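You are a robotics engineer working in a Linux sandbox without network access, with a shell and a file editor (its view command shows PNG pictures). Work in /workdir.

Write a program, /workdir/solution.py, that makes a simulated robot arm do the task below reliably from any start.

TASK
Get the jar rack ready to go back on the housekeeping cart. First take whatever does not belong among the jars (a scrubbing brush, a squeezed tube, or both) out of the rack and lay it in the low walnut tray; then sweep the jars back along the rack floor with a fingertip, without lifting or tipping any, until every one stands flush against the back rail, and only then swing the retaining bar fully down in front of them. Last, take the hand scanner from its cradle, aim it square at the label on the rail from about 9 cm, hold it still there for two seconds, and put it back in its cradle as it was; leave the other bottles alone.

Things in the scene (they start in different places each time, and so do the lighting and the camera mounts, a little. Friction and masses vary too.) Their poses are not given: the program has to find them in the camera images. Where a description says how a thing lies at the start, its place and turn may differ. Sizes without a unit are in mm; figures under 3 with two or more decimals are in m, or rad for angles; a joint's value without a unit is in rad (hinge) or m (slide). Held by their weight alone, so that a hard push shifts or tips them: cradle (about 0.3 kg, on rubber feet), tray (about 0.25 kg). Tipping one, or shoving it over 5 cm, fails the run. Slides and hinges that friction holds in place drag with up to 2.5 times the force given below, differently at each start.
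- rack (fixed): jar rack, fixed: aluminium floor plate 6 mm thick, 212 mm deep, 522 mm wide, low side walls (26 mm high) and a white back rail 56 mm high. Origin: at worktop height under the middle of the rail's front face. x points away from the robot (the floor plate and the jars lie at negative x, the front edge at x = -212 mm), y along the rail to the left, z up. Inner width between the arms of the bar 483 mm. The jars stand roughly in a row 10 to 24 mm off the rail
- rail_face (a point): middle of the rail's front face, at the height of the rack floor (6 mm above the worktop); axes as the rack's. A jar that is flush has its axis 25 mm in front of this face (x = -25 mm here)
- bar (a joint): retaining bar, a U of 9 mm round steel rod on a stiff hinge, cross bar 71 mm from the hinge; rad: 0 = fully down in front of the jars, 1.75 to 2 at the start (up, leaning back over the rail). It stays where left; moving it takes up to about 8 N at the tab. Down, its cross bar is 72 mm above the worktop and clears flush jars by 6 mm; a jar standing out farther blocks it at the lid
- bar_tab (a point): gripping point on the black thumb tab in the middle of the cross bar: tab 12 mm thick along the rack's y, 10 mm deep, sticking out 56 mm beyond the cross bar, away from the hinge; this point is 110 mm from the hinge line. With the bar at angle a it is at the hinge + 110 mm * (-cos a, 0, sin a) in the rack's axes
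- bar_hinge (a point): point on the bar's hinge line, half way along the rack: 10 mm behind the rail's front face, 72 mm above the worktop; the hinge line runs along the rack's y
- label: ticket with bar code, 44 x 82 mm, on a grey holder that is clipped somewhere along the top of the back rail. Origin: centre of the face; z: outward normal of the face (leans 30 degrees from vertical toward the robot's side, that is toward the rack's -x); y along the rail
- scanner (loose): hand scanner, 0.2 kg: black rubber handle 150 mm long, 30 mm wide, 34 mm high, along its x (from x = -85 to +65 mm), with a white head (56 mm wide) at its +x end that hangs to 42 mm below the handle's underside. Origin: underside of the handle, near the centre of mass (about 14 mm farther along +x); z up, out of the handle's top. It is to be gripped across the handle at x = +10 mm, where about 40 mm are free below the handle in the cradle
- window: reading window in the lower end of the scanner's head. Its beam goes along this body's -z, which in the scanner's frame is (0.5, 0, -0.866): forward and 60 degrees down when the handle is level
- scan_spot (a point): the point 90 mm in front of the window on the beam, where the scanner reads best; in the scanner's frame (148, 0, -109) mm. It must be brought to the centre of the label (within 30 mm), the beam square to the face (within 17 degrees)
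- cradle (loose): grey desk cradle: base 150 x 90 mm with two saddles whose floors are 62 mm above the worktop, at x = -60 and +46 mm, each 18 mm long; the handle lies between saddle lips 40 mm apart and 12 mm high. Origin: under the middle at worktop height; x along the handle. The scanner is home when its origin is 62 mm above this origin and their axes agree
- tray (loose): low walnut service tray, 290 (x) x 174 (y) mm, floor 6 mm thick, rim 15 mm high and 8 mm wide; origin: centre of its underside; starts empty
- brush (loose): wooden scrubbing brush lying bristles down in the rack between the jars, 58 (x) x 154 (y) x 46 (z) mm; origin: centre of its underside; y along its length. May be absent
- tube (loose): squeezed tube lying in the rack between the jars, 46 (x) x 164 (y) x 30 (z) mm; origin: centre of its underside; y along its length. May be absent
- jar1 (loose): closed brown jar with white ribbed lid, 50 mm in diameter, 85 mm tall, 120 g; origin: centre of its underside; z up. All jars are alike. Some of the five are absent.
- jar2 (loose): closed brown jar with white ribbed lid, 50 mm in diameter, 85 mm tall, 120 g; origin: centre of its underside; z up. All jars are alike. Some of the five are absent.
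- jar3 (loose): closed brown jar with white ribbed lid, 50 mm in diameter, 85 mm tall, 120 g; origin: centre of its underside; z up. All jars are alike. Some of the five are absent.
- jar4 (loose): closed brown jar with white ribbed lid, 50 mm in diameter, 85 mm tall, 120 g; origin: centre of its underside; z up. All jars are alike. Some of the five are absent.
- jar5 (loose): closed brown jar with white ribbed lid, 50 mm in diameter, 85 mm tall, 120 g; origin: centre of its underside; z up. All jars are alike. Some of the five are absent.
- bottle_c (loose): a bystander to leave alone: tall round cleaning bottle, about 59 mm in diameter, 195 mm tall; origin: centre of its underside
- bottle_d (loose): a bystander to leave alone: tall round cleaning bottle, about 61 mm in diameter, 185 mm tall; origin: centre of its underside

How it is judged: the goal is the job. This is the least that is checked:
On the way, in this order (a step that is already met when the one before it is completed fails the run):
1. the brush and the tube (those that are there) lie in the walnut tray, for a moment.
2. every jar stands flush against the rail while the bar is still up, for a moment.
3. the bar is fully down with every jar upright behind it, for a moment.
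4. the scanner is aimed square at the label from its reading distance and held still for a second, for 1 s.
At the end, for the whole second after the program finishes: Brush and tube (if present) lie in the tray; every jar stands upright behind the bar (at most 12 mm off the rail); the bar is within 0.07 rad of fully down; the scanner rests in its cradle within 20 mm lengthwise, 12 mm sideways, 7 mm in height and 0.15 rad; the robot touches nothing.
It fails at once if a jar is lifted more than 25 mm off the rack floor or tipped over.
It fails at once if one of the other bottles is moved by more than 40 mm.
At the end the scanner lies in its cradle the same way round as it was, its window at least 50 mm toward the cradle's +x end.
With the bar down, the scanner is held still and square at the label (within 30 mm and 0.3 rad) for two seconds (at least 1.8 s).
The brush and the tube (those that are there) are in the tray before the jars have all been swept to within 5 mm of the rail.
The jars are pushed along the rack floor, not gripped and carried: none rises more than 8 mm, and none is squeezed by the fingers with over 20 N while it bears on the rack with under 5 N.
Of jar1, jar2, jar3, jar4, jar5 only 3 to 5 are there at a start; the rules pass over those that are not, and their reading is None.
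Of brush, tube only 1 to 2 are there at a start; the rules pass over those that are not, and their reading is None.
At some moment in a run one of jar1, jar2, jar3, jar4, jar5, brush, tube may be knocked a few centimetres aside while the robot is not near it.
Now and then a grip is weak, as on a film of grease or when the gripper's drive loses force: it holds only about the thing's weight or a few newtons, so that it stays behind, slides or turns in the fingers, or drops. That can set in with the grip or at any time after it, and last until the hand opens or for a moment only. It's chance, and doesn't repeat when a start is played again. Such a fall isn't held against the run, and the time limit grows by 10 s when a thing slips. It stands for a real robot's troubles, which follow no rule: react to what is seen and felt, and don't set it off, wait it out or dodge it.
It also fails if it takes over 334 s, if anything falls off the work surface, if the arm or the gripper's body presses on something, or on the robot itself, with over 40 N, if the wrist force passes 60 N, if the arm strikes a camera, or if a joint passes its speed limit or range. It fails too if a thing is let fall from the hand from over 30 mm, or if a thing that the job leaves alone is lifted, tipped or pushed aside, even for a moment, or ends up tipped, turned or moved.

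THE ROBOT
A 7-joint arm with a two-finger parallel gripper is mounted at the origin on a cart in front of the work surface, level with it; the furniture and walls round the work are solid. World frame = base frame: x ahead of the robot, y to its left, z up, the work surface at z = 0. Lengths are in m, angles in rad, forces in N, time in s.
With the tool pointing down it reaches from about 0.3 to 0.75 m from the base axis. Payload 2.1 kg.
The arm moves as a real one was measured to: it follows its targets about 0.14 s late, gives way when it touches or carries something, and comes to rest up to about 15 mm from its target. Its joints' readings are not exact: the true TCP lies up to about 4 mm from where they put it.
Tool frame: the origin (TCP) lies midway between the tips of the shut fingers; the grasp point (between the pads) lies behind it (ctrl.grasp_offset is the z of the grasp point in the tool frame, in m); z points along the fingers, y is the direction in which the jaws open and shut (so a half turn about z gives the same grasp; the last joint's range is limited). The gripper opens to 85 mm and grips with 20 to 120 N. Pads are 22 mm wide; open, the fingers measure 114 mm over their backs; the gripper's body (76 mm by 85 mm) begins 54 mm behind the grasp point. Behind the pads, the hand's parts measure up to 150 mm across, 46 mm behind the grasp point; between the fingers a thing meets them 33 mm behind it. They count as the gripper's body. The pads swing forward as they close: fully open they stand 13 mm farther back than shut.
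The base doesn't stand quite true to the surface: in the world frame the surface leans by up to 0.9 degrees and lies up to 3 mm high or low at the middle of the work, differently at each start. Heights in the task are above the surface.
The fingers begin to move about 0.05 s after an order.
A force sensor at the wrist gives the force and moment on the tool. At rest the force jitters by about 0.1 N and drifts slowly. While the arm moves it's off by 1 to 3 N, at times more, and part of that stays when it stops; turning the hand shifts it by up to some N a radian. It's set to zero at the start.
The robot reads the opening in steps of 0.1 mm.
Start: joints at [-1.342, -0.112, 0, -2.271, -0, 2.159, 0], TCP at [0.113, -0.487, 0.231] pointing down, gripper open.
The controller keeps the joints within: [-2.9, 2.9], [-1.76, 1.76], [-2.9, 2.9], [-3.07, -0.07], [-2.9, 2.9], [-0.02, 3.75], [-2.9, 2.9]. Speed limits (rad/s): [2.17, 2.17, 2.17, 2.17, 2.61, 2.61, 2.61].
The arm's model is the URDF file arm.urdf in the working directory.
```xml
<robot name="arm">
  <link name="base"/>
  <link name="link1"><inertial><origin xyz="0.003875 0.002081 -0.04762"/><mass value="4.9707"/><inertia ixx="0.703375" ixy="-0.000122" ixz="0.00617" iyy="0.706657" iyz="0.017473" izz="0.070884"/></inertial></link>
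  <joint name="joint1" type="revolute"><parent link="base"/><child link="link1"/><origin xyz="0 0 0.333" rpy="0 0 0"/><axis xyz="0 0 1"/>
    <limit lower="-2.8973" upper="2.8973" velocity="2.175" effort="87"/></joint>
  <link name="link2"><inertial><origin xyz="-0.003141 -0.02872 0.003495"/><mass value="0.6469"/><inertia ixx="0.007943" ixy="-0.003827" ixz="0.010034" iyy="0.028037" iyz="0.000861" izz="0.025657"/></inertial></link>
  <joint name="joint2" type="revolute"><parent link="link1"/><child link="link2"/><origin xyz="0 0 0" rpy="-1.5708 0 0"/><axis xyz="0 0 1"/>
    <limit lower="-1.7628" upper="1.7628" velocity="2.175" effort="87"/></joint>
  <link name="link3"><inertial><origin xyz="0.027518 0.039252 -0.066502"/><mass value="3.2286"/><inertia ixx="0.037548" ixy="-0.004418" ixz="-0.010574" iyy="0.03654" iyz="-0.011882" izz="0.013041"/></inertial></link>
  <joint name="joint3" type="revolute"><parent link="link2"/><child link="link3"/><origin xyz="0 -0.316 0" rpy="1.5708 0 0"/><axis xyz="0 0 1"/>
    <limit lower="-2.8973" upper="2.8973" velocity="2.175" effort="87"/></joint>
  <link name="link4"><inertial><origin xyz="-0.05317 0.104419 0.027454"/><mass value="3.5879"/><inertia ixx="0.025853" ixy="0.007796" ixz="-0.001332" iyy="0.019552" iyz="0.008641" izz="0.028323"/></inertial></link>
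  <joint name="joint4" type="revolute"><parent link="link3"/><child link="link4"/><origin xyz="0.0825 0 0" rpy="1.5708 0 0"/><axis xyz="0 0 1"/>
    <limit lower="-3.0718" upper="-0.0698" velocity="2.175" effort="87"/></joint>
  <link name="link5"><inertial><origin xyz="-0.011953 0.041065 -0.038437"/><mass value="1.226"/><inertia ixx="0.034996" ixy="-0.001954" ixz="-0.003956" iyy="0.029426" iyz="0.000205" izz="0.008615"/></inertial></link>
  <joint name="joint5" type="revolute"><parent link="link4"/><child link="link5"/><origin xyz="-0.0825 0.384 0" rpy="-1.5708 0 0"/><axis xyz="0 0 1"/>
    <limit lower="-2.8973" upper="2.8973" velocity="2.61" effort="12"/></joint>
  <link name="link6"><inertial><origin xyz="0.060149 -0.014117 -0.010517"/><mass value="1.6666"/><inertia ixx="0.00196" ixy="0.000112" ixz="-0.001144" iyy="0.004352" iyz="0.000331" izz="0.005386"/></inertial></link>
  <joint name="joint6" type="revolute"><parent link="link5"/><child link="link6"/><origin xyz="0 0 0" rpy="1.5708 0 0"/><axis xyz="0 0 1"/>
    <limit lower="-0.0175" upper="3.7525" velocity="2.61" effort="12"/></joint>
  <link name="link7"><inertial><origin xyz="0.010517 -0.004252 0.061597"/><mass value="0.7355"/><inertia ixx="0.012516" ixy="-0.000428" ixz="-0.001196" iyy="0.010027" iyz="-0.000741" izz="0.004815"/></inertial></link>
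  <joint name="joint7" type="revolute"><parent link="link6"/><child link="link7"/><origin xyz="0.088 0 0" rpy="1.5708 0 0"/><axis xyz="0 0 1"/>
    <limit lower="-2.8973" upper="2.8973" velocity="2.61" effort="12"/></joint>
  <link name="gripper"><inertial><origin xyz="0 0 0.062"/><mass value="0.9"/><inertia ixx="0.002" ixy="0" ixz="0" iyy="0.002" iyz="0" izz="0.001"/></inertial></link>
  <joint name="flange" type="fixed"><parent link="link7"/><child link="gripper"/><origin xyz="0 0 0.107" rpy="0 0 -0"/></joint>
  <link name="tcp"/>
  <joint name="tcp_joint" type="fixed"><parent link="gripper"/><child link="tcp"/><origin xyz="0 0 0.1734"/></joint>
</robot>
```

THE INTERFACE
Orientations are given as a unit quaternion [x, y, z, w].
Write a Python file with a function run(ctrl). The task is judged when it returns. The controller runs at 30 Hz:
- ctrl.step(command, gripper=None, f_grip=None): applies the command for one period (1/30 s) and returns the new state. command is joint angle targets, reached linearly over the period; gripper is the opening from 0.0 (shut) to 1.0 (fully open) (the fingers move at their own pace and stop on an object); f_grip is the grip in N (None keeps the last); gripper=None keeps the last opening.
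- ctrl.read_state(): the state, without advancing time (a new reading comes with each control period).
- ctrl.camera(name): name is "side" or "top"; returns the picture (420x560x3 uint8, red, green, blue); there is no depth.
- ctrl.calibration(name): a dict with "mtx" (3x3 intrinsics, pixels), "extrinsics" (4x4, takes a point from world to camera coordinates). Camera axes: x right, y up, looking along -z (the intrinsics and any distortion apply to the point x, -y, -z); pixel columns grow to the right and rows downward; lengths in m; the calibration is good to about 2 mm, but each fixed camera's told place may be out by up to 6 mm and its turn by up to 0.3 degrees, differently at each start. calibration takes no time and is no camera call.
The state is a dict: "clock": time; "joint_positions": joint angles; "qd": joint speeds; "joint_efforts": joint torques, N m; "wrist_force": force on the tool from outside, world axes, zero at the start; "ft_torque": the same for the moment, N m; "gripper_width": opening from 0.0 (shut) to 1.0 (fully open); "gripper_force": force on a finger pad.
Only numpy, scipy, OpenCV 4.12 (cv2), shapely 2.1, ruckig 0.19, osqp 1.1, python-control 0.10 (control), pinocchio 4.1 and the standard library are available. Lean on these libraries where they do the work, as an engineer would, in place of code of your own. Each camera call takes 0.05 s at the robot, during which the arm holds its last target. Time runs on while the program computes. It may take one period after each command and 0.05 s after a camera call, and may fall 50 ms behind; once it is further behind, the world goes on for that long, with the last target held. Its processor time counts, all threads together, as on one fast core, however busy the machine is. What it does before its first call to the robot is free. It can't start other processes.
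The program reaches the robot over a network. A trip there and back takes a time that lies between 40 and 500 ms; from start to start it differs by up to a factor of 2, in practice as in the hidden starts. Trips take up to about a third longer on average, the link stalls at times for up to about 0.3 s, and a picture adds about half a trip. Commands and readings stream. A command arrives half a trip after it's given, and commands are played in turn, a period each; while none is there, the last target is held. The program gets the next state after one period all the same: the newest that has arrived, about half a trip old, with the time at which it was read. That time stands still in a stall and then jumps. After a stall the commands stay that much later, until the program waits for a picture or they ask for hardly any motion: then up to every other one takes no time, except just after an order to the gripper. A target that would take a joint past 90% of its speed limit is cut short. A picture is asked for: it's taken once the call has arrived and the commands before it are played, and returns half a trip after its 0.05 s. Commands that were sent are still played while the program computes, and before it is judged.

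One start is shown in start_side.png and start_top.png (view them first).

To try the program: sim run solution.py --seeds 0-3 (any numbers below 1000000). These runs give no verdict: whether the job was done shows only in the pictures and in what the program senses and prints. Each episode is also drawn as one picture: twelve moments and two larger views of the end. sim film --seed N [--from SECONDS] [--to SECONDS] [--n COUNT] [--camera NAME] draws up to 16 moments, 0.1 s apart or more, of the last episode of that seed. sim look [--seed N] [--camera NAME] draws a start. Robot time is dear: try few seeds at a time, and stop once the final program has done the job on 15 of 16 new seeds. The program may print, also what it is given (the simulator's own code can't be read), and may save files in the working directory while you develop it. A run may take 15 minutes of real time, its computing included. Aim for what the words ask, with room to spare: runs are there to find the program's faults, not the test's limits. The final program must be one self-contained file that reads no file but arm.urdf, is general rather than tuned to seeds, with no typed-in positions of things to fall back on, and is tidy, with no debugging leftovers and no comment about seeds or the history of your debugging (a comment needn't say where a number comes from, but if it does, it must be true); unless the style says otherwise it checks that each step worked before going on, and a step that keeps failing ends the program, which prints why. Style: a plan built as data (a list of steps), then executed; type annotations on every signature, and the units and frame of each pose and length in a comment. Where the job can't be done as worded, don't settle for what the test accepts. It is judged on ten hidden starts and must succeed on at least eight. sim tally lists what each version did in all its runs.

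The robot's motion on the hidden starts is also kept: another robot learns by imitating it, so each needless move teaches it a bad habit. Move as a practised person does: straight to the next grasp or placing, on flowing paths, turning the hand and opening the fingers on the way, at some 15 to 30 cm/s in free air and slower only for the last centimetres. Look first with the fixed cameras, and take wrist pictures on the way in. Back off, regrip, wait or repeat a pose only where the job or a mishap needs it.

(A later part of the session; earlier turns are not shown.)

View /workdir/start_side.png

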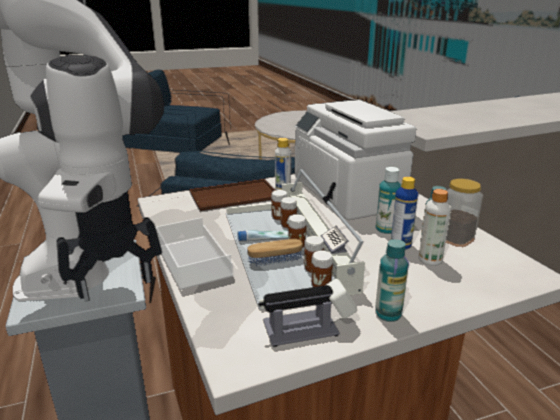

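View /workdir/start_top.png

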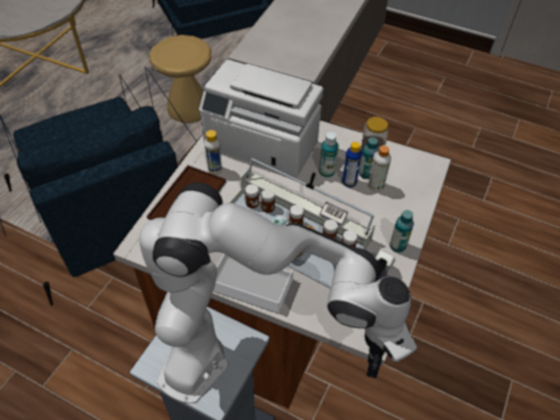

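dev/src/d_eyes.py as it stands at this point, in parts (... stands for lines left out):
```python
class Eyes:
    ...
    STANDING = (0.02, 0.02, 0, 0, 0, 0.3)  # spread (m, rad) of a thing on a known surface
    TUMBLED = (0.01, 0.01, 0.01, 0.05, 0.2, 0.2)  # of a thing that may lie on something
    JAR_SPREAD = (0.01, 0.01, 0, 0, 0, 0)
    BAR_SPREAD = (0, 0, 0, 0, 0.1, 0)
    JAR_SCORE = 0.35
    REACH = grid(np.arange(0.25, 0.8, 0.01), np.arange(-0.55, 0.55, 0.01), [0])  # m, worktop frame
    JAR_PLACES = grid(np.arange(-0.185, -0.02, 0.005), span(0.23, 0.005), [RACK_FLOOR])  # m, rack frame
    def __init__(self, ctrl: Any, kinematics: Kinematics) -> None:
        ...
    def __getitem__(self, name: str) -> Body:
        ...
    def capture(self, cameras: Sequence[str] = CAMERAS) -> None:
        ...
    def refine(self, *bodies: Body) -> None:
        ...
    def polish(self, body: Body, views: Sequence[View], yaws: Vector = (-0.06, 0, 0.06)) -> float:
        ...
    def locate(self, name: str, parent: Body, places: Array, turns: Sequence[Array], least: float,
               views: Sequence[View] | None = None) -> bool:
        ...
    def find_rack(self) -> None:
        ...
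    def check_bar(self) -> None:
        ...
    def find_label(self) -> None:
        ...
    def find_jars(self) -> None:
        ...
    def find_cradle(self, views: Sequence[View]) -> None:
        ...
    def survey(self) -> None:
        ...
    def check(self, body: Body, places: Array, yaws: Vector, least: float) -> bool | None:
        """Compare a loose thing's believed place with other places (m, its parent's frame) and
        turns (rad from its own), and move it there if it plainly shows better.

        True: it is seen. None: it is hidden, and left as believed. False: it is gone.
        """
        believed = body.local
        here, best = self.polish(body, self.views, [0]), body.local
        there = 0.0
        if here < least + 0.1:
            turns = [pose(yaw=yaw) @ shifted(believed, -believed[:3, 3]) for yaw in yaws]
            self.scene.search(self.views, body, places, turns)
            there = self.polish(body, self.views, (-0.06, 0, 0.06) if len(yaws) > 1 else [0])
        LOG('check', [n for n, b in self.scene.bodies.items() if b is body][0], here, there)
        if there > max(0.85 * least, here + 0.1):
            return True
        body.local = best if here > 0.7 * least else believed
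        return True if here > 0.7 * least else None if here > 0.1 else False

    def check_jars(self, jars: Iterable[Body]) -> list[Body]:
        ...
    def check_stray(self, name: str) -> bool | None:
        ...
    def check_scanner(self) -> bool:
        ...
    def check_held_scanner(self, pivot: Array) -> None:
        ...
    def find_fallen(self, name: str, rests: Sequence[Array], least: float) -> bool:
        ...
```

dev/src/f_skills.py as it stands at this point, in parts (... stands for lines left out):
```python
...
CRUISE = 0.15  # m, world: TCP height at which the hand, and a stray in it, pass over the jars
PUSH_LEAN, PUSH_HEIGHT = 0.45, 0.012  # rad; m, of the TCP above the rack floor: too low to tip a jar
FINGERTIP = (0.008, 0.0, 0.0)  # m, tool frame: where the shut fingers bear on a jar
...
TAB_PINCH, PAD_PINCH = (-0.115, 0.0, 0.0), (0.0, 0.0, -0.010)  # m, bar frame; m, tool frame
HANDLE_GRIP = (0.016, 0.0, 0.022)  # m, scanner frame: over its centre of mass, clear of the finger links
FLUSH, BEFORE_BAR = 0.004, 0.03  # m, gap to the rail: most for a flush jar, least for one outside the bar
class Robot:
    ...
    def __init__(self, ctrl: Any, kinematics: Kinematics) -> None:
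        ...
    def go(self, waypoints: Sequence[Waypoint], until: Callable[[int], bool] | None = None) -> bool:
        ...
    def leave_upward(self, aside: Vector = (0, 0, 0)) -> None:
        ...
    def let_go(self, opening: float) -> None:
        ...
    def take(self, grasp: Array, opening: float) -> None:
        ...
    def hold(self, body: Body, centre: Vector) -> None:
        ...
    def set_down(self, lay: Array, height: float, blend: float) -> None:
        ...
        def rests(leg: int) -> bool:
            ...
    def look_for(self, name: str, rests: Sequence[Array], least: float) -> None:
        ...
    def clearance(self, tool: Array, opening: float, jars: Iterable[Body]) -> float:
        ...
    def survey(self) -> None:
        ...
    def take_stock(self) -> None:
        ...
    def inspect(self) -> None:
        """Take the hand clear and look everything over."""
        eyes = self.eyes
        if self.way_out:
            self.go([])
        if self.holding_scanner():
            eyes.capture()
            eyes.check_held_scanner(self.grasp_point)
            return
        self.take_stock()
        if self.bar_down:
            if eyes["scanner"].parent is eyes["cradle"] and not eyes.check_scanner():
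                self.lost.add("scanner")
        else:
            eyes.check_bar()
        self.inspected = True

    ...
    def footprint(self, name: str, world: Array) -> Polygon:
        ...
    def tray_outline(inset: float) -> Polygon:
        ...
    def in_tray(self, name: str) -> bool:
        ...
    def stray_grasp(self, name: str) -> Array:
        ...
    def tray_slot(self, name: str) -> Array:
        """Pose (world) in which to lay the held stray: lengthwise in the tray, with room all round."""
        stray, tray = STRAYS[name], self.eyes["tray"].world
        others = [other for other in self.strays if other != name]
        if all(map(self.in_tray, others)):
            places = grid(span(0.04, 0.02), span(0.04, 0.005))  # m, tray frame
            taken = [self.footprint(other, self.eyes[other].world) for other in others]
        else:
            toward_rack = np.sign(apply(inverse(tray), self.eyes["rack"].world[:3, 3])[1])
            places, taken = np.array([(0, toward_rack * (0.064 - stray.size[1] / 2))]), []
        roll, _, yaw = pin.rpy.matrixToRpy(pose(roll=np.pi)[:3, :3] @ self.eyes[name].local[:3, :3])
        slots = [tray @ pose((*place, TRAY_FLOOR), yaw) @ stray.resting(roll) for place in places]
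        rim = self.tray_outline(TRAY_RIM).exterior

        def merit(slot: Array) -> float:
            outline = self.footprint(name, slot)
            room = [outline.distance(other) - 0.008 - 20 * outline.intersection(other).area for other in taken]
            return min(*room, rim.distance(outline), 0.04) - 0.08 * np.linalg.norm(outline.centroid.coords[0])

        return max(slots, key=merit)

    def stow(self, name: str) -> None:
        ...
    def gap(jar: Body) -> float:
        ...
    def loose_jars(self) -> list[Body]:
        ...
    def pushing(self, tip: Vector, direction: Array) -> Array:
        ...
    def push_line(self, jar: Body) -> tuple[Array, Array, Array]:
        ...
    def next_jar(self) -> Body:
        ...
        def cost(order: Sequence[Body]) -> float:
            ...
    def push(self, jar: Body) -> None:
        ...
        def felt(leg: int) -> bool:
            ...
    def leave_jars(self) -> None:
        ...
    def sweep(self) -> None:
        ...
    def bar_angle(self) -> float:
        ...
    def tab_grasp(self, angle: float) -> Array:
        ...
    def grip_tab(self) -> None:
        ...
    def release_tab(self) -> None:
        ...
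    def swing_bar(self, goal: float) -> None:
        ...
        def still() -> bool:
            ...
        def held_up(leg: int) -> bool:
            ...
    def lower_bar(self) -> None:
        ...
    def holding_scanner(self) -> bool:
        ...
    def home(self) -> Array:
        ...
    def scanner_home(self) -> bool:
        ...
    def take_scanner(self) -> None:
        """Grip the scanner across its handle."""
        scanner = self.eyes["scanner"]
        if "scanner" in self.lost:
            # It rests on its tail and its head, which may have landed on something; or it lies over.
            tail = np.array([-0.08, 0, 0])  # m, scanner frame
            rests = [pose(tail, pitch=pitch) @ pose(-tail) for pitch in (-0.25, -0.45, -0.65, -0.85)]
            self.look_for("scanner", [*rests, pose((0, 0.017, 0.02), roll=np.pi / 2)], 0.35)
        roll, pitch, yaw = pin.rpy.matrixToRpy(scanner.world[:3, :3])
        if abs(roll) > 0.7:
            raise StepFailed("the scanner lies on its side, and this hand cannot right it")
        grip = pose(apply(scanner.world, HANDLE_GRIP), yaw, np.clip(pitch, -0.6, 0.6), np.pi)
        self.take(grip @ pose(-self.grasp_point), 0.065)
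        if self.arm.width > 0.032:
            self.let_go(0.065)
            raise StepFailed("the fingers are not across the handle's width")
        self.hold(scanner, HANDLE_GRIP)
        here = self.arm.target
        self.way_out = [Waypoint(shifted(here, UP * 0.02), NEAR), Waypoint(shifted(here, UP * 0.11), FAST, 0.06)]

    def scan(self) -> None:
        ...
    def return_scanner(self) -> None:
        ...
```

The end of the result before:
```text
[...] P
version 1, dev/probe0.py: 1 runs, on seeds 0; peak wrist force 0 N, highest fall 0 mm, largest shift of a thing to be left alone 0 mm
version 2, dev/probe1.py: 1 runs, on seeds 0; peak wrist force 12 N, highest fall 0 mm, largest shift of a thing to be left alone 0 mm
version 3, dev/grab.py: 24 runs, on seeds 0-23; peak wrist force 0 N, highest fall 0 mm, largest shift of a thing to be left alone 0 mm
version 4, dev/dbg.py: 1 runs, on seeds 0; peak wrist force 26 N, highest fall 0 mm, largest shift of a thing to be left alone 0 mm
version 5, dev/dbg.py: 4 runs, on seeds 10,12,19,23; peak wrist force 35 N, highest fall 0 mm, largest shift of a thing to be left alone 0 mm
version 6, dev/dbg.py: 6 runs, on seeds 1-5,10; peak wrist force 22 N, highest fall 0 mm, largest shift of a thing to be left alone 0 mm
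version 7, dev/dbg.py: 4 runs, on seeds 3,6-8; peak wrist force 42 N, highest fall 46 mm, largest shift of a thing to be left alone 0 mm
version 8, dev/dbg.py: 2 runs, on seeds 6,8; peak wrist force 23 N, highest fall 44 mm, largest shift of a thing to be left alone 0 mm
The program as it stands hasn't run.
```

```bash
cd /workdir; python - <<'E'
import pickle
for s in (3,7):
    print(s); print('\n'.join(l[:200] for l in pickle.load(open(f'dev/data/r{s}.pkl','rb'))['text']))
E
cat dev/ov.py dev/st.py dev/sm.py; ls pics | tail -30; sim --help
```

```text
3
  0.0 s: find everything
        rack 0.735 0.603 | brush 0.714 | jar 0.576 | jar 0.593 | jar 0.529 | jar 0.531 | jar 0.244 | jar 0.224 | jar 0.227 | jar 0.246 | tube 0.636 | tray 0.321 | scanner 0.796
  0.0 s: lay the tube in the tray
        laid [ 0.0008 -0.0001 -0.0001] [-1.0372 -0.8733  4.3087] 0.034 | check tube 0.558 0.000 | check brush 1.020 0.000 | check jar0 0.680 0.000 | check jar1 0.709 0.000 | check jar2 0.716 0.000 | c
  9.3 s: lay the brush in the tray
        laid [ 0.0013  0.0014 -0.0049] [-1.0452 -2.309   4.5212] 0.052 | check tube 0.649 0.000 | check brush 0.517 0.000 | jar 0.814 | jar 0.725 | jar 0.681 | jar 0.648 | label 0.912 0.158
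 16.6 s: sweep the jars to the rail
        push 0.015 0.197 True -0.001 [-5.708  -0.7212  5.3937] | check jar0 0.791 0.000 | check jar1 0.736 0.000 | check jar2 0.708 0.000 | push 0.022 0.126 True -0.000 [-4.7273 -0.3813  4.6822] | che
 26.0 s: swing the bar down
        check jar0 0.617 0.000 | check jar1 0.731 0.000 | check jar2 0.440 0.441 | check jar3 0.377 0.368 | gaps [-0.5 -1.2  0.6  0.4] | bar False -0.044 5.571 [-11.2147   0.7377  12.6233] 0.011
 32.1 s: take the scanner
 35.6 s: scan the label
        in hand 0.461 0.461 [-0.0162 -0.      0.005 ] [-0.    -0.011 -0.   ] | aim [ 0.0003 -0.0025 -0.0007] [ 0.0015 -0.0099  0.0003] | in hand 0.442 0.442 [-0.0165 -0.      0.005 ] [-0.     -0.0045 
 40.9 s: swing the bar down
        check jar0 0.329 0.325 | check jar1 0.516 0.000 | check jar2 0.439 0.438 | check jar3 0.220 0.215 | gaps [ 0.4 -1.5 -0.3  0.5] | bar False 0.019 3.877 [-10.1035  -0.6643  12.8686] 0.011
 44.4 s: put the scanner back
        laid [ 0.0008 -0.      0.014 ] [ 0.6547  0.3253 -0.6648] 0.040
 48.3 s: look the job over
        check tube 0.130 1.020 | check brush 1.020 0.000 | check jar0 0.211 0.241 | check jar1 0.455 0.000 | check jar2 0.170 0.203 | check jar3 0.220 0.223 | bar 0.280 0.020
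 49.3 s: swing the bar down
        check jar0 0.416 0.427 | check jar1 0.514 0.000 | check jar2 0.449 0.430 | check jar3 0.221 0.220 | gaps [ 0.3 -1.4  0.2  0.4] | bar False 0.011 3.292 [-9.6186 -0.7155 12.1809] 0.011
 53.7 s: look the job over
        check tube 0.611 0.000 | check brush 0.595 0.000 | check jar0 0.432 0.436 | check jar1 0.514 0.000 | check jar2 0.491 0.000 | check jar3 0.306 0.309 | bar 0.576 0.060
 54.6 s: swing the bar down
        check jar0 0.415 0.423 | check jar1 0.515 0.000 | check jar2 0.443 0.445 | check jar3 0.222 0.215 | gaps [ 0.4 -1.5  0.1  0.3] | bar False 0.009 3.799 [-9.7039 -0.8455 12.3887] 0.011
 57.6 s: look the job over
        check tube 0.600 0.000 | check brush 0.604 0.000 | check jar0 0.433 0.437 | check jar1 0.514 0.000 | check jar2 0.499 0.000 | check jar3 0.308 0.307 | bar 0.560 0.060
 58.5 s: swing the bar down
        check jar0 0.416 0.426 | check jar1 0.513 0.000 | check jar2 0.448 0.448 | check jar3 0.222 0.221 | gaps [ 0.5 -1.5  0.2  0.6] | bar False 0.009 3.444 [-9.6762 -1.4203 12.0904] 0.011
 61.6 s: look the job over
        check tube 0.606 0.000 | check brush 0.604 0.000 | check jar0 0.421 0.432 | check jar1 0.509 0.000 | check jar2 0.518 0.000 | check jar3 0.307 0.306 | bar 0.568 0.060
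Stopped: could not swing the bar down: it does not stay done.
end
7
  0.0 s: find everything
        rack 0.673 0.651 | brush 0.720 | jar 0.725 | jar 0.576 | jar 0.568 | jar 0.212 | tube 0.187 | tray 0.326 | scanner 0.791
  0.0 s: lay the brush in the tray
        laid [ 0.0013  0.0009 -0.0023] [-0.8681 -1.3759  4.9204] 0.052 | check brush 0.497 0.000 | jar 0.742 | jar 0.674 | jar 0.559 | label 0.914 0.126
  9.6 s: sweep the jars to the rail
        push 0.024 0.195 True -0.002 [-4.7131 -0.5159  3.6186] | check jar0 0.645 0.000 | check jar1 0.642 0.000 | push 0.021 0.127 True -0.000 [-4.7353 -0.401   4.5861] | check jar1 0.723 0.000 | pus
 17.1 s: swing the bar down
        check jar0 0.602 0.000 | check jar1 0.499 0.000 | check jar2 0.347 0.347 | gaps [-0.8 -0.4 -0.8] | bar False -0.045 4.186 [-14.003    0.968   12.9709] 0.011
 22.8 s: take the scanner
 26.2 s: scan the label
        in hand 0.480 0.480 [-0.0161 -0.      0.0038] [ 0.     -0.0015 -0.    ] | aim [ 0.0001 -0.0032 -0.0009] [-0.0023 -0.0017  0.0024] | in hand 0.469 0.469 [-0.016  -0.      0.0039] [-0.     -0.00
 31.3 s: swing the bar down
        check jar0 0.224 0.223 | check jar1 0.391 0.388 | check jar2 0.207 0.197 | gaps [-0.7 -0.2 -0.8] | bar False 0.017 4.268 [-8.9287 -0.2503 12.164 ] 0.011
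 34.6 s: put the scanner back
        laid [0.0002 0.0006 0.0141] [ 0.3351  0.9114 -0.2111] 0.040
 38.5 s: look the job over
        check brush 1.014 0.000 | check jar0 0.271 0.284 | check jar1 0.237 0.238 | check jar2 0.230 0.243 | bar 0.470 0.260
 39.5 s: swing the bar down
 43.3 s: failed: the fingers missed the tab
        check brush 0.594 0.000 | check jar0 0.253 0.252 | check jar1 0.511 0.000 | check jar2 0.214 0.222 | bar 0.461 0.260
 44.3 s: sweep the jars to the rail
 46.8 s: failed: the fingers missed the tab
        check brush 0.595 0.000 | check jar0 0.251 0.255 | check jar1 0.492 0.000 | check jar2 0.214 0.223 | bar 0.483 0.060
 47.6 s: sweep the jars to the rail
        bar False 1.744 4.652 [-3.5764 -0.5424  3.5299] 0.011 | push 0.008 0.120 True -0.040 [-12.5264  -3.6758  20.2217]
 53.8 s: failed: the rail was not felt behind the jar where it should be
        check brush 0.594 0.000 | check jar0 0.316 0.368 | check jar1 0.778 0.000 | check jar2 0.247 0.248 | bar 0.848 1.700
 55.0 s: swing the bar down
        check jar0 0.385 0.381 | check jar1 0.488 0.000 | check jar2 0.179 0.224 | gaps [-0.7  0.1 -1.4] | bar True 1.161 21.486 [34.3509 -0.8234 19.239 ] 0.011
 59.4 s: failed: the tab slipped in the fingers
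        check brush 0.594 0.000 | check jar0 0.302 0.301 | check jar1 0.678 0.000 | check jar2 0.210 0.224 | bar 0.554 1.220
 60.1 s: sweep the jars to the rail
        bar False 1.731 6.063 [-5.3824 -1.1457  2.8822] 0.011 | push 0.007 0.120 True -0.045 [-4.7173 -1.9219 11.1451]
 65.5 s: failed: the rail was not felt behind the jar where it should be
        check brush 0.593 0.000 | check jar0 0.345 0.386 | check jar1 0.763 0.000 | check jar2 0.252 0.246 | bar 0.888 1.740
 66.7 s: swing the bar down
        check jar0 0.400 0.393 | check jar1 0.495 0.000 | check jar2 0.199 0.225 | gaps [-0.1  0.3 -1. ] | bar True 1.162 21.408 [33.8852 -1.2167 18.6958] 0.011
 71.2 s: failed: the tab slipped in the fingers
        check brush 0.594 0.000 | check jar0 0.319 0.319 | check jar1 0.669 0.000 | check jar2 0.215 0.224 | bar 0.562 1.220
 71.9 s: sweep the jars to the rail
        bar False 1.730 5.785 [-5.3946 -0.9464  2.9494] 0.011 | push 0.007 0.125 True -0.046 [-5.8635 -2.3756 11.7258]
 77.0 s: failed: the rail was not felt behind the jar where it should be
        check brush 0.594 0.000 | check jar0 0.379 0.393 | check jar1 0.775 0.000 | check jar2 0.260 0.251 | bar 0.889 1.740
Stopped: could not swing the bar down: the tab slipped in the fingers.
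end
from vis import *
S=load('d'); K=S.Kinematics()
def scene_at(r,idx):
    k,nv,sc=r['scenes'][idx]; P=r['pics'][k-nv:k]; im={p[0]:p[1] for p in P}
    e=S.Eyes(Fake(r['cal'],im,P[-1][2]),K); e.capture(list(im))
    for n,(w,has,loc) in sc.items():
        base=n.rstrip('0123456789'); parts=e['hand'].parts if n=='hand' else S.SHAPES.get(base,()) if has else ()
        e.scene.put(n,None,w,np.zeros(6),parts)
    return e,im
if __name__=='__main__':
    rows=[]
    for a in sys.argv[1:]:
        s,idx,name,z=a.split(':'); r=pickle.load(open(f'dev/data/r{s}.pkl','rb')); e,im=scene_at(r,int(idx)); z=float(z)
        o=overlay(S,e,im,e[name].world[:3,3],900,450,(z,z*1.1)); rows.append(np.pad(o,((0,0),(0,1800-o.shape[1]),(0,0))))
    save('/tmp/a.png',np.vstack(rows))
from vis import *
S=load('a'); K=S.Kinematics()
for s in sys.argv[1:]:
    r=pickle.load(open(f'dev/data/r{s}.pkl','rb')); st=r['steps']; t=np.array([x[3]['clock'] for x in st])
    v=np.array([np.linalg.norm(K.jacobian(x[3]['joint_positions'],K.tcp)[:3]@x[3]['qd']) for x in st]); F=np.array([np.linalg.norm(x[3]['wrist_force']) for x in st])
    w=np.array([x[3]['gripper_width']*85 for x in st]); g=np.array([x[3]['gripper_force'] for x in st]); c=np.array([x[2] for x in st]); out=[]
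    hold=(c==0)&(w>5)&(np.convolve(g>10,np.r_[np.zeros(12),np.ones(12)],'same')>0); idx=np.flatnonzero(hold)
    for seg in np.split(idx,np.flatnonzero(np.diff(idx)>8)+1):
        if len(seg)>3: seg=seg[2:]; out.append(f"[{t[seg[0]]:.0f}s w{w[seg].min():.0f}-{w[seg].max():.0f} g{g[seg].min():.0f}-{g[seg].max():.0f} F{F[seg].max():.0f} v{v[seg].max():.2f}]")
    sc=r['scenes'][-1][2]; q=np.array([x[3]['joint_positions'] for x in st])
    print(s,f'vmax {v.max():.2f}@{t[v.argmax()]:.0f} Fmax {F.max():.0f}@{t[F.argmax()]:.0f} q6 {q[:,5].max():.2f} q4 {q[:,3].min():.2f}',*out,*[f"{n}{(sc[n][2][:2,3]*1e3).round(0)}" for n in ('tube','brush') if sc[n][1]],(sc['scanner'][2][:3,3]*1e3).round(0))
import pickle,re,sys
for s in sys.argv[1:]:
    T=' | '.join(pickle.load(open(f'/workdir/dev/data/r{s}.pkl','rb'))['text']).split('|'); f=lambda p:[x.split() for x in T if re.match(r'\s*'+p,x)]
    print(s,'push',[(round(float(x[2])*1e3),round(float(x[4])*1e3)) for x in f('push')],*[' '.join(x) for x in f('gaps|scanner|label')],*[' '.join(x[:4]) for x in f('bar')],'\n    ',*[' '.join(x) for x in f('aim|in hand')])
film_27_0.png
film_2_0.png
film_31_10.png
film_31_12.png
film_31_19.png
film_31_23.png
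film_37_1.png
film_37_10.png
film_37_2.png
film_37_3.png
film_37_4.png
film_37_5.png
film_41_3.png
film_41_6.png
film_41_7.png
film_41_8.png
film_42_6.png
film_43_8.png
part_0_3.png
part_1_10.png
part_2_7.png
part_3_8.png
usage: sim [-h] {run,look,film,tally} ...

positional arguments:
  {run,look,film,tally}

options:
  -h, --help            show this help message and exit
```

```bash
cd /workdir; python dev/st.py 6 3 7 1 2 4 5 10 12 19 23 | sed 's/\[[0-9]*s[^]]*\]//g'; cd dev; python - <<'E'
import pickle,numpy as np
for s in (6,1,2,4,5,10,12,19,23):
    r=pickle.load(open(f'data/r{s}.pkl','rb'))
    print(s,[tuple((sc[2]['tray'][0][:2,3]*1e3).round(0).astype(int).tolist()) for sc in r['scenes'] if 'tray' in sc[2]][:12])
E
python ov.py 6:1:tray:5 6:-1:tray:5
```

View /tmp/a.png

```text
6 vmax 0.31@44 Fmax 27@16 q6 3.48 q4 -2.81     tube[  1. -34.] brush[ 3. 51.] [-0. -1. 62.]
3 vmax 0.29@37 Fmax 25@32 q6 3.52 q4 -2.78         tube[-5. -8.] brush[ 1. 38.] [ 0. -0. 62.]
7 vmax 0.30@71 Fmax 48@54 q6 3.49 q4 -2.73          brush[ 5. 11.] [ 0.  0. 62.]
1 vmax 0.28@27 Fmax 30@6 q6 3.57 q4 -2.81    brush[0. 4.] [ 1.  0. 63.]
2 vmax 0.29@31 Fmax 37@5 q6 3.59 q4 -2.82    brush[0. 7.] [ 2.  0. 62.]
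4 vmax 0.29@12 Fmax 24@33 q6 3.54 q4 -2.78     tube[  2. -39.] brush[-0. 39.] [ 2.  1. 62.]
5 vmax 0.29@38 Fmax 28@33 q6 3.59 q4 -2.81     tube[  3. -41.] brush[ 4. 40.] [ 1.  0. 61.]
10 vmax 0.33@16 Fmax 22@40 q6 3.52 q4 -2.68      tube[  1. -35.] brush[-8. 41.] [ 3.  2. 62.]
12 vmax 0.35@28 Fmax 47@29 q6 3.55 q4 -2.80    brush[3. 6.] [ 0. -0. 62.]
19 vmax 0.37@24 Fmax 36@24 q6 3.53 q4 -2.79    tube[-32. -18.] [ 0. -2. 64.]
23 vmax 0.32@8 Fmax 33@27 q6 3.49 q4 -2.70    tube[2. 2.] [-0. -0. 62.]
6 [(417, 364), (415, 365), (415, 365), (414, 365), (414, 364), (414, 364), (414, 363), (413, 362), (413, 361), (413, 361), (412, 361)]
1 [(410, 367), (407, 366), (407, 366), (407, 365), (407, 365), (406, 365), (406, 365), (406, 366), (406, 366), (406, 366), (406, 366)]
2 [(423, 311), (421, 310), (421, 309), (421, 308), (420, 308), (420, 308), (420, 308), (420, 308), (419, 308), (419, 308)]
4 [(457, 404), (455, 404), (454, 403), (454, 403), (454, 403), (454, 403), (454, 403), (454, 403), (454, 404), (454, 404), (454, 404), (454, 404)]
5 [(356, 367), (354, 368), (353, 368), (352, 368), (352, 367), (352, 367), (352, 368), (351, 368), (351, 368), (351, 368), (351, 368)]
10 [(450, 409), (448, 409), (447, 407), (446, 407), (446, 407), (446, 407), (446, 406), (446, 406), (446, 406), (446, 406), (446, 407), (446, 407)]
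12 [(454, 387), (453, 387), (452, 387), (452, 387), (452, 387), (452, 387), (452, 387), (452, 387), (452, 387), (452, 388), (451, 388)]
19 [(487, 395), (486, 395), (486, 395), (486, 395), (485, 395), (485, 395), (485, 395), (485, 395), (485, 395)]
23 [(440, 410), (438, 410), (437, 410), (437, 410), (437, 410), (437, 410), (437, 411), (436, 411), (436, 411), (436, 411), (436, 411)]
```

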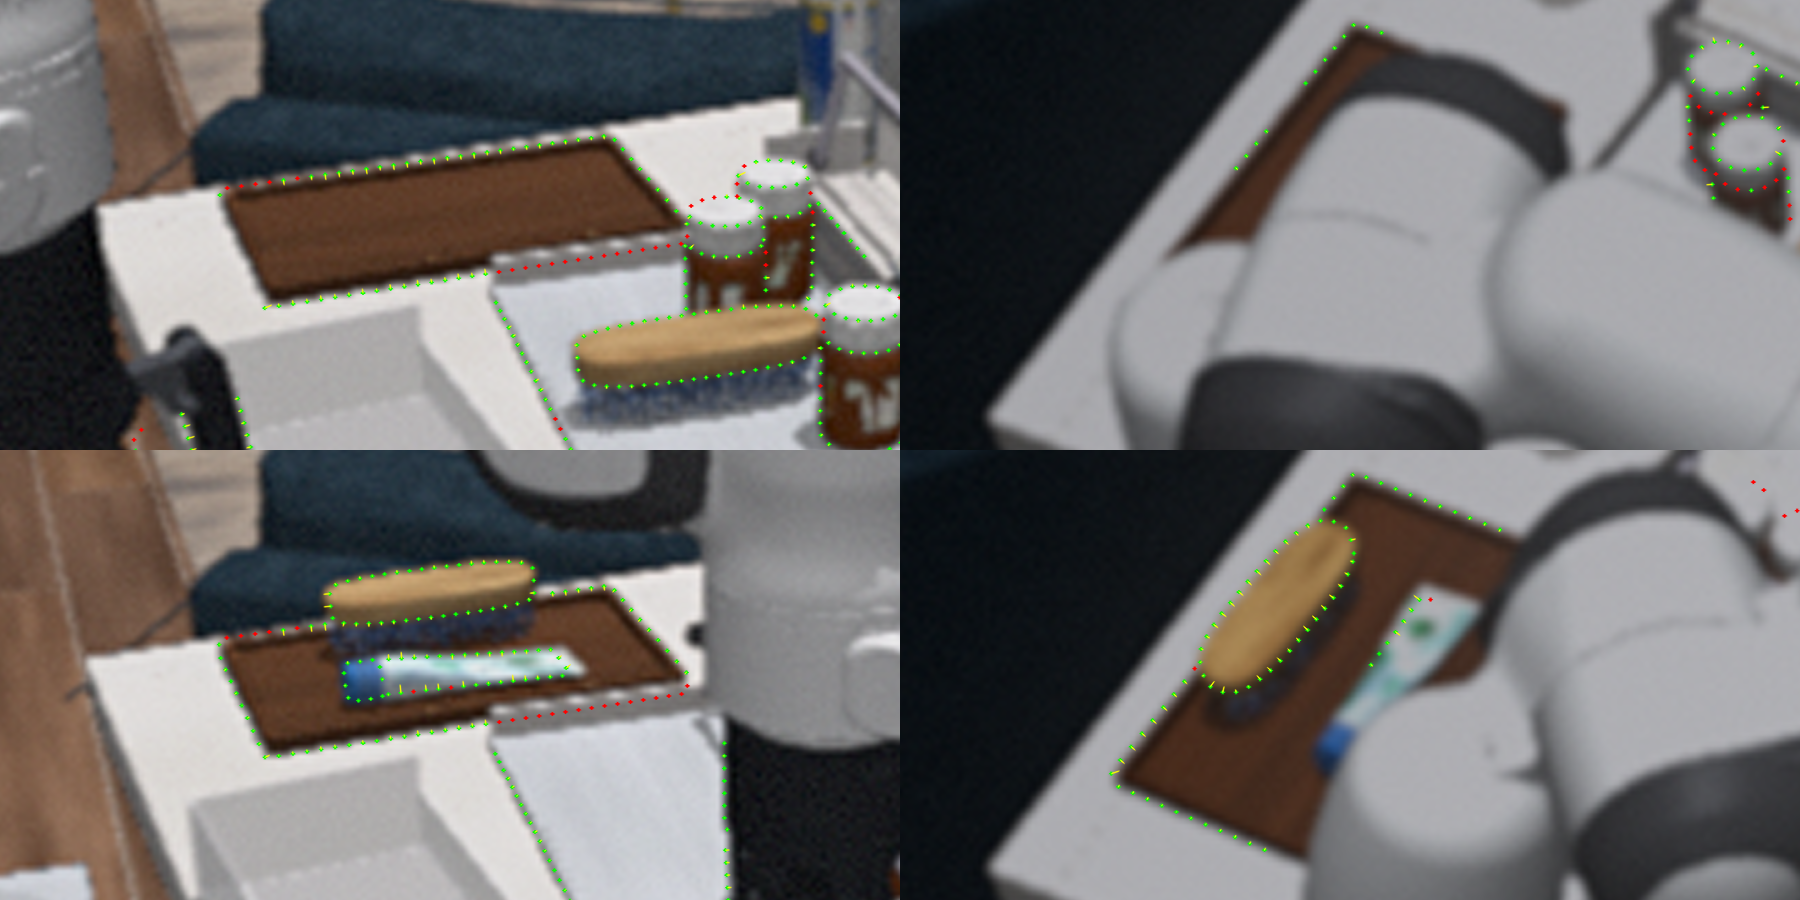

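```bash
cd /workdir/dev; python ov.py 1008:10:scanner:7 6:-1:scanner:7; cat vis.py
```

View /tmp/a.png

```text
import os; os.environ['OMP_NUM_THREADS']=os.environ['OPENBLAS_NUM_THREADS']='1'
import sys,glob,time,types; os.chdir('/workdir'); sys.path.insert(0,'dev')
from util import *
cv2.setNumThreads(1)
def load(upto='z'):
    src=''.join(open(f).read() for f in sorted(glob.glob('dev/src/*.py')) if os.path.basename(f)[0]<=upto)
    open('/tmp/sol_mod.py','w').write(src); m=types.ModuleType('sol'); sys.modules['sol']=m; exec(compile(src,'/tmp/sol_mod.py','exec'),m.__dict__); m.L=[]; m.LOG=lambda *a: m.L.append(' '.join(f'{x:.2f}' if isinstance(x,(float,np.floating)) else str(x) for x in a)); return m
class Fake:
    def __init__(s,cal,im,st): s.cal,s.im,s.st=cal,im,st
    def calibration(s,n): return s.cal[n]
    def camera(s,n): return s.im[n]
    def read_state(s): return s.st
def overlay(S,e,im,X=(.5,-.02,.05),w=1000,h=700,zs=(3.3,4),arm=False):
    out=[]
    for v in e.views:
        n='side' if v.camera is e['side'] else 'top'; z=zs[n=='top']
        uv=v.project(np.array([X]))[0][0]; o=np.array([w/2,h/2])-z*uv
        c=cv2.warpAffine(im[n],np.array([[z,0,o[0]],[0,z,o[1]]]),(w,h),flags=cv2.INTER_CUBIC)
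        B=list(e.scene.bodies.values())
        for l in e.scene.outlines(v,B,B,2.5):
            _,d,wt=e.scene.misfit(l,1.5); p=v.project(S.apply(l.body.world,l.points))[0]
            for a,nn,dd,ww in zip(p,l.normals,d,wt):
                cv2.circle(c,tuple(((a*z+o)*16).astype(int)),24,(0,255,0) if ww>0 else (255,0,0),-1,cv2.LINE_AA,4)
                if ww>0: cv2.line(c,tuple(((a*z+o)*16).astype(int)),tuple((((a+nn*dd)*z+o)*16).astype(int)),(255,255,0),1,cv2.LINE_AA,4)
        if arm:
            for hh in v.arm: cv2.polylines(c,[cv2.convexHull((v.project(hh)[0]*z+o).astype('i4'))],True,(0,200,255))
        out.append(c)
    return np.hstack(out)
def desc(S,e):
    r=[]
    for k,b in e.scene.bodies.items():
        if k in('rack','tray','cradle','brush','tube') and len(b.parts): r.append(f"{k}({b.local[0,3]*1e3:.0f},{b.local[1,3]*1e3:.0f},{S.heading(b.local):.2f})")
    r.append('jars '+' '.join(f"({j.local[0,3]*1e3:.0f},{j.local[1,3]*1e3:.0f})" for j in sorted(e.jars,key=lambda j:j.local[1,3])))

    return ' '.join(r)
if __name__=='__main__':
    S=load('d'); K=S.Kinematics(); rows=[]
    for s in map(int,sys.argv[1:]):
        cal,im,st=pickle.load(open(f'dev/data/s{s}.pkl','rb')); e=S.Eyes(Fake(cal,im,st),K); t=time.process_time()
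        try: e.survey()
        except S.StepFailed as x: print(s,'FAIL',x,S.L); continue
        print(s,round(time.process_time()-t,2),'|'.join(S.L)); S.L.clear(); print('    ',desc(S,e)); rows.append(overlay(S,e,im,arm=True))
    for i in range(0,len(rows),2): save(f'/tmp/v{i//2}.png',np.vstack(rows[i:i+2]))
```

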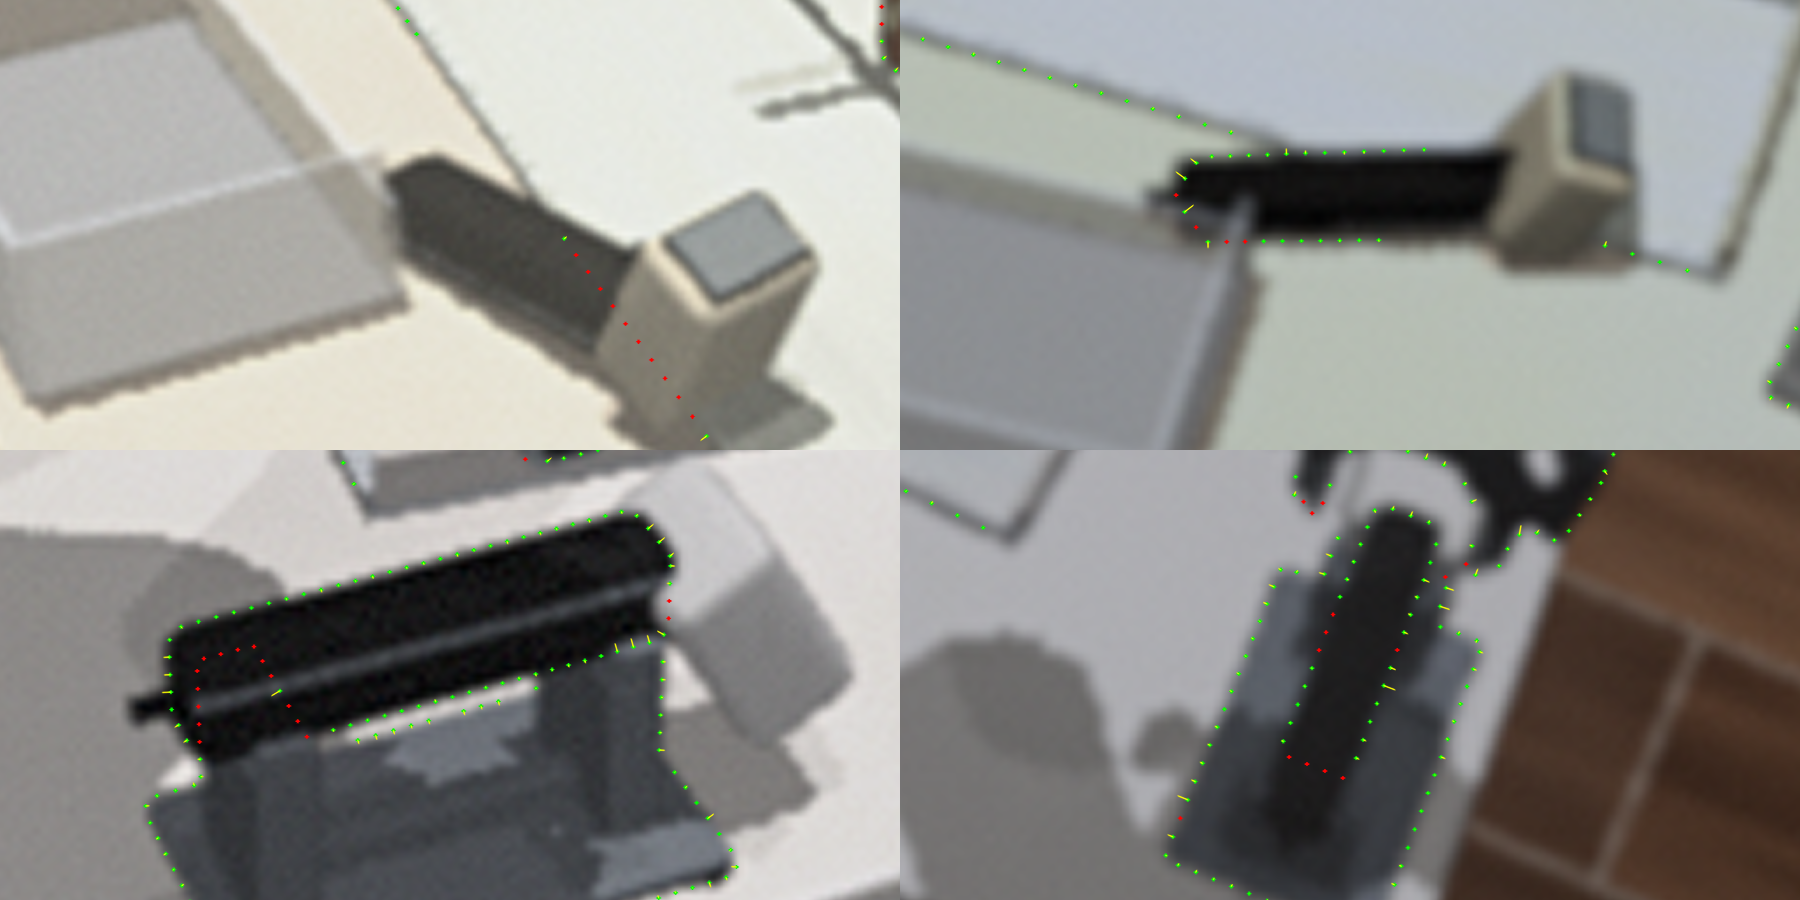

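```bash
cd /workdir/dev; cat ed.py; python - <<'E'
from ed import edit
edit('src/d_eyes.py',
("""        body.local = best if here > 0.7 * least else believed
        return True if here > 0.7 * least else None if here > 0.1 else False
""","""        body.local = best if here > least else believed
        return True if here > least else None if here > 0.1 else False
"""))
edit('src/f_skills.py',
("""            if eyes["scanner"].parent is eyes["cradle"] and not eyes.check_scanner():""",
 """            if eyes["scanner"].parent is not eyes["cradle"] or not eyes.check_scanner():"""),
("grid(span(0.04, 0.02), span(0.04, 0.005))","grid(span(0.04, 0.02), span(0.035, 0.005))"),
("""            # It rests on its tail and its head, which may have landed on something; or it lies over.
""","""            # It rests on its tail and its head, which may have landed on something; or on its side or back.
"""),
("""            self.look_for("scanner", [*rests, pose((0, 0.017, 0.02), roll=np.pi / 2)], 0.35)
""","""            rests += [pose((0, 0, 0.02), roll=np.pi / 2), pose((0, 0, 0.036), roll=np.pi)]
            self.look_for("scanner", rests, 0.35)
"""),
("the scanner lies on its side, and","the scanner lies on its side or back, and"),
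)
E
cat > /tmp/t.py <<'E'
import sys; sys.path.insert(0,'/workdir/dev')
from ov import *
r=pickle.load(open('dev/data/r1008.pkl','rb')); e,im=scene_at(r,9)
pose=S.pose
tail=np.array([-0.08,0,0]); rests=[pose(tail,pitch=p)@pose(-tail) for p in (-.25,-.45,-.65,-.85)]+[pose((0,0,.02),roll=np.pi/2),pose((0,0,.036),roll=np.pi)]
for rest in rests:
    e.find_fallen('scanner',[rest],.35); print(S.L[-1],e['scanner'].world[:3,3].round(3),S.pin.rpy.matrixToRpy(e['scanner'].world[:3,:3]).round(2))
E
python /tmp/t.py
```

```text
def edit(p,*pairs):
    p='/workdir/dev/src/'+p; s=open(p).read()
    for pr in pairs:
        if len(pr)==2:
            assert s.count(pr[0])==1,(p,pr[0],s.count(pr[0])); s=s.replace(*pr)
        else:
            a=s.index(pr[0]); b=s.index(pr[1],a) if pr[1] else len(s); s=s[:a]+pr[2]+s[b:]
    open(p,'w').write(s)
scanner 0.67 [ 0.409 -0.168  0.014] [-0.01 -0.21 -1.32]
scanner 0.74 [ 0.405 -0.182  0.024] [-0.05 -0.24 -1.36]
scanner 0.89 [ 0.383 -0.168  0.05 ] [-0.04 -0.66 -1.68]
scanner 0.67 [ 0.374 -0.183  0.066] [-0.09 -0.83 -1.97]
scanner 0.65 [ 0.43  -0.154  0.024] [ 1.57 -0.1  -1.21]
scanner 0.68 [ 0.417 -0.163  0.04 ] [ 3.13 -0.08 -1.19]
Traceback (most recent call last):
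  File "<stdin>", line 2, in <module>
  File "/workdir/dev/ed.py", line 2, in edit
    p='/workdir/dev/src/'+p; s=open(p).read()
                               ~~~~^^^
FileNotFoundError: [Errno 2] No such file or directory: '/workdir/dev/src/src/d_eyes.py'
```

```bash
cd /workdir/dev; python - <<'E'
from ed import edit
edit('d_eyes.py',
("""        body.local = best if here > 0.7 * least else believed
        return True if here > 0.7 * least else None if here > 0.1 else False
""","""        body.local = best if here > least else believed
        return True if here > least else None if here > 0.1 else False
"""))
edit('f_skills.py',
("""            if eyes["scanner"].parent is eyes["cradle"] and not eyes.check_scanner():""",
 """            if eyes["scanner"].parent is not eyes["cradle"] or not eyes.check_scanner():"""),
("grid(span(0.04, 0.02), span(0.04, 0.005))","grid(span(0.04, 0.02), span(0.035, 0.005))"),
("""            # It rests on its tail and its head, which may have landed on something; or it lies over.
""","""            # It rests on its tail and its head, which may have landed on something; or on its side or back.
"""),
("""            self.look_for("scanner", [*rests, pose((0, 0.017, 0.02), roll=np.pi / 2)], 0.35)
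""","""            rests += [pose((0, 0, 0.02), roll=np.pi / 2), pose((0, 0, 0.036), roll=np.pi)]
            self.look_for("scanner", rests, 0.35)
"""),
("the scanner lies on its side, and","the scanner lies on its side or back, and"),
)
E
cat > /tmp/t.py <<'E'
import sys; sys.path.insert(0,'/workdir/dev')
from ov import *
from dataclasses import replace
r=pickle.load(open('dev/data/r1008.pkl','rb')); e,im=scene_at(r,9)
pose=S.pose
S.SHAPES['scanner'][1]=replace(S.SHAPES['scanner'][1],look='any')
r0=S.response
def resp(look,p,n,reach):
    s,a=r0(look,p,n,reach)
    return (np.abs(s),a) if look.contrast==0.301 else (s,a)
S.response=resp
for v in e.views: v.looks['any']=S.Look(v.looks['paper'].tone,0.301)
tail=np.array([-0.08,0,0]); rests=[pose(tail,pitch=p)@pose(-tail) for p in (-.25,-.45,-.65,-.85)]+[pose((0,0,.02),roll=np.pi/2),pose((0,0,.02),roll=-np.pi/2),pose((0,0,.036),roll=np.pi)]
for rest in rests:
    t=time.process_time();e.find_fallen('scanner',[rest],.35); print(S.L[-1],e['scanner'].world[:3,3].round(3),S.pin.rpy.matrixToRpy(e['scanner'].world[:3,:3]).round(2),time.process_time()-t)
save('/tmp/a.png',overlay(S,e,im,e['scanner'].world[:3,3],900,450,(6,6)))
E
python /tmp/t.py
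```

View /tmp/a.png

```text
scanner 0.62 [ 0.41  -0.164  0.015] [ 0.02 -0.25 -1.28] 1.141397886
scanner 0.57 [ 0.399 -0.168  0.029] [-0.01 -0.43 -1.49] 1.1008302710000002
scanner 0.69 [ 0.386 -0.182  0.054] [-0.04 -0.62 -1.63] 1.1394419550000001
scanner 0.59 [ 0.386 -0.196  0.064] [-0.04 -0.8  -1.76] 1.1022751730000002
scanner 0.63 [ 0.43  -0.156  0.02 ] [ 1.55 -0.06 -1.3 ] 1.1289288830000004
scanner 0.57 [ 0.406 -0.164  0.018] [-1.58 -0.03 -1.03] 1.1269982079999998
scanner 0.76 [ 0.417 -0.159  0.036] [ 3.13 -0.06 -1.2 ] 1.1111281419999992
```

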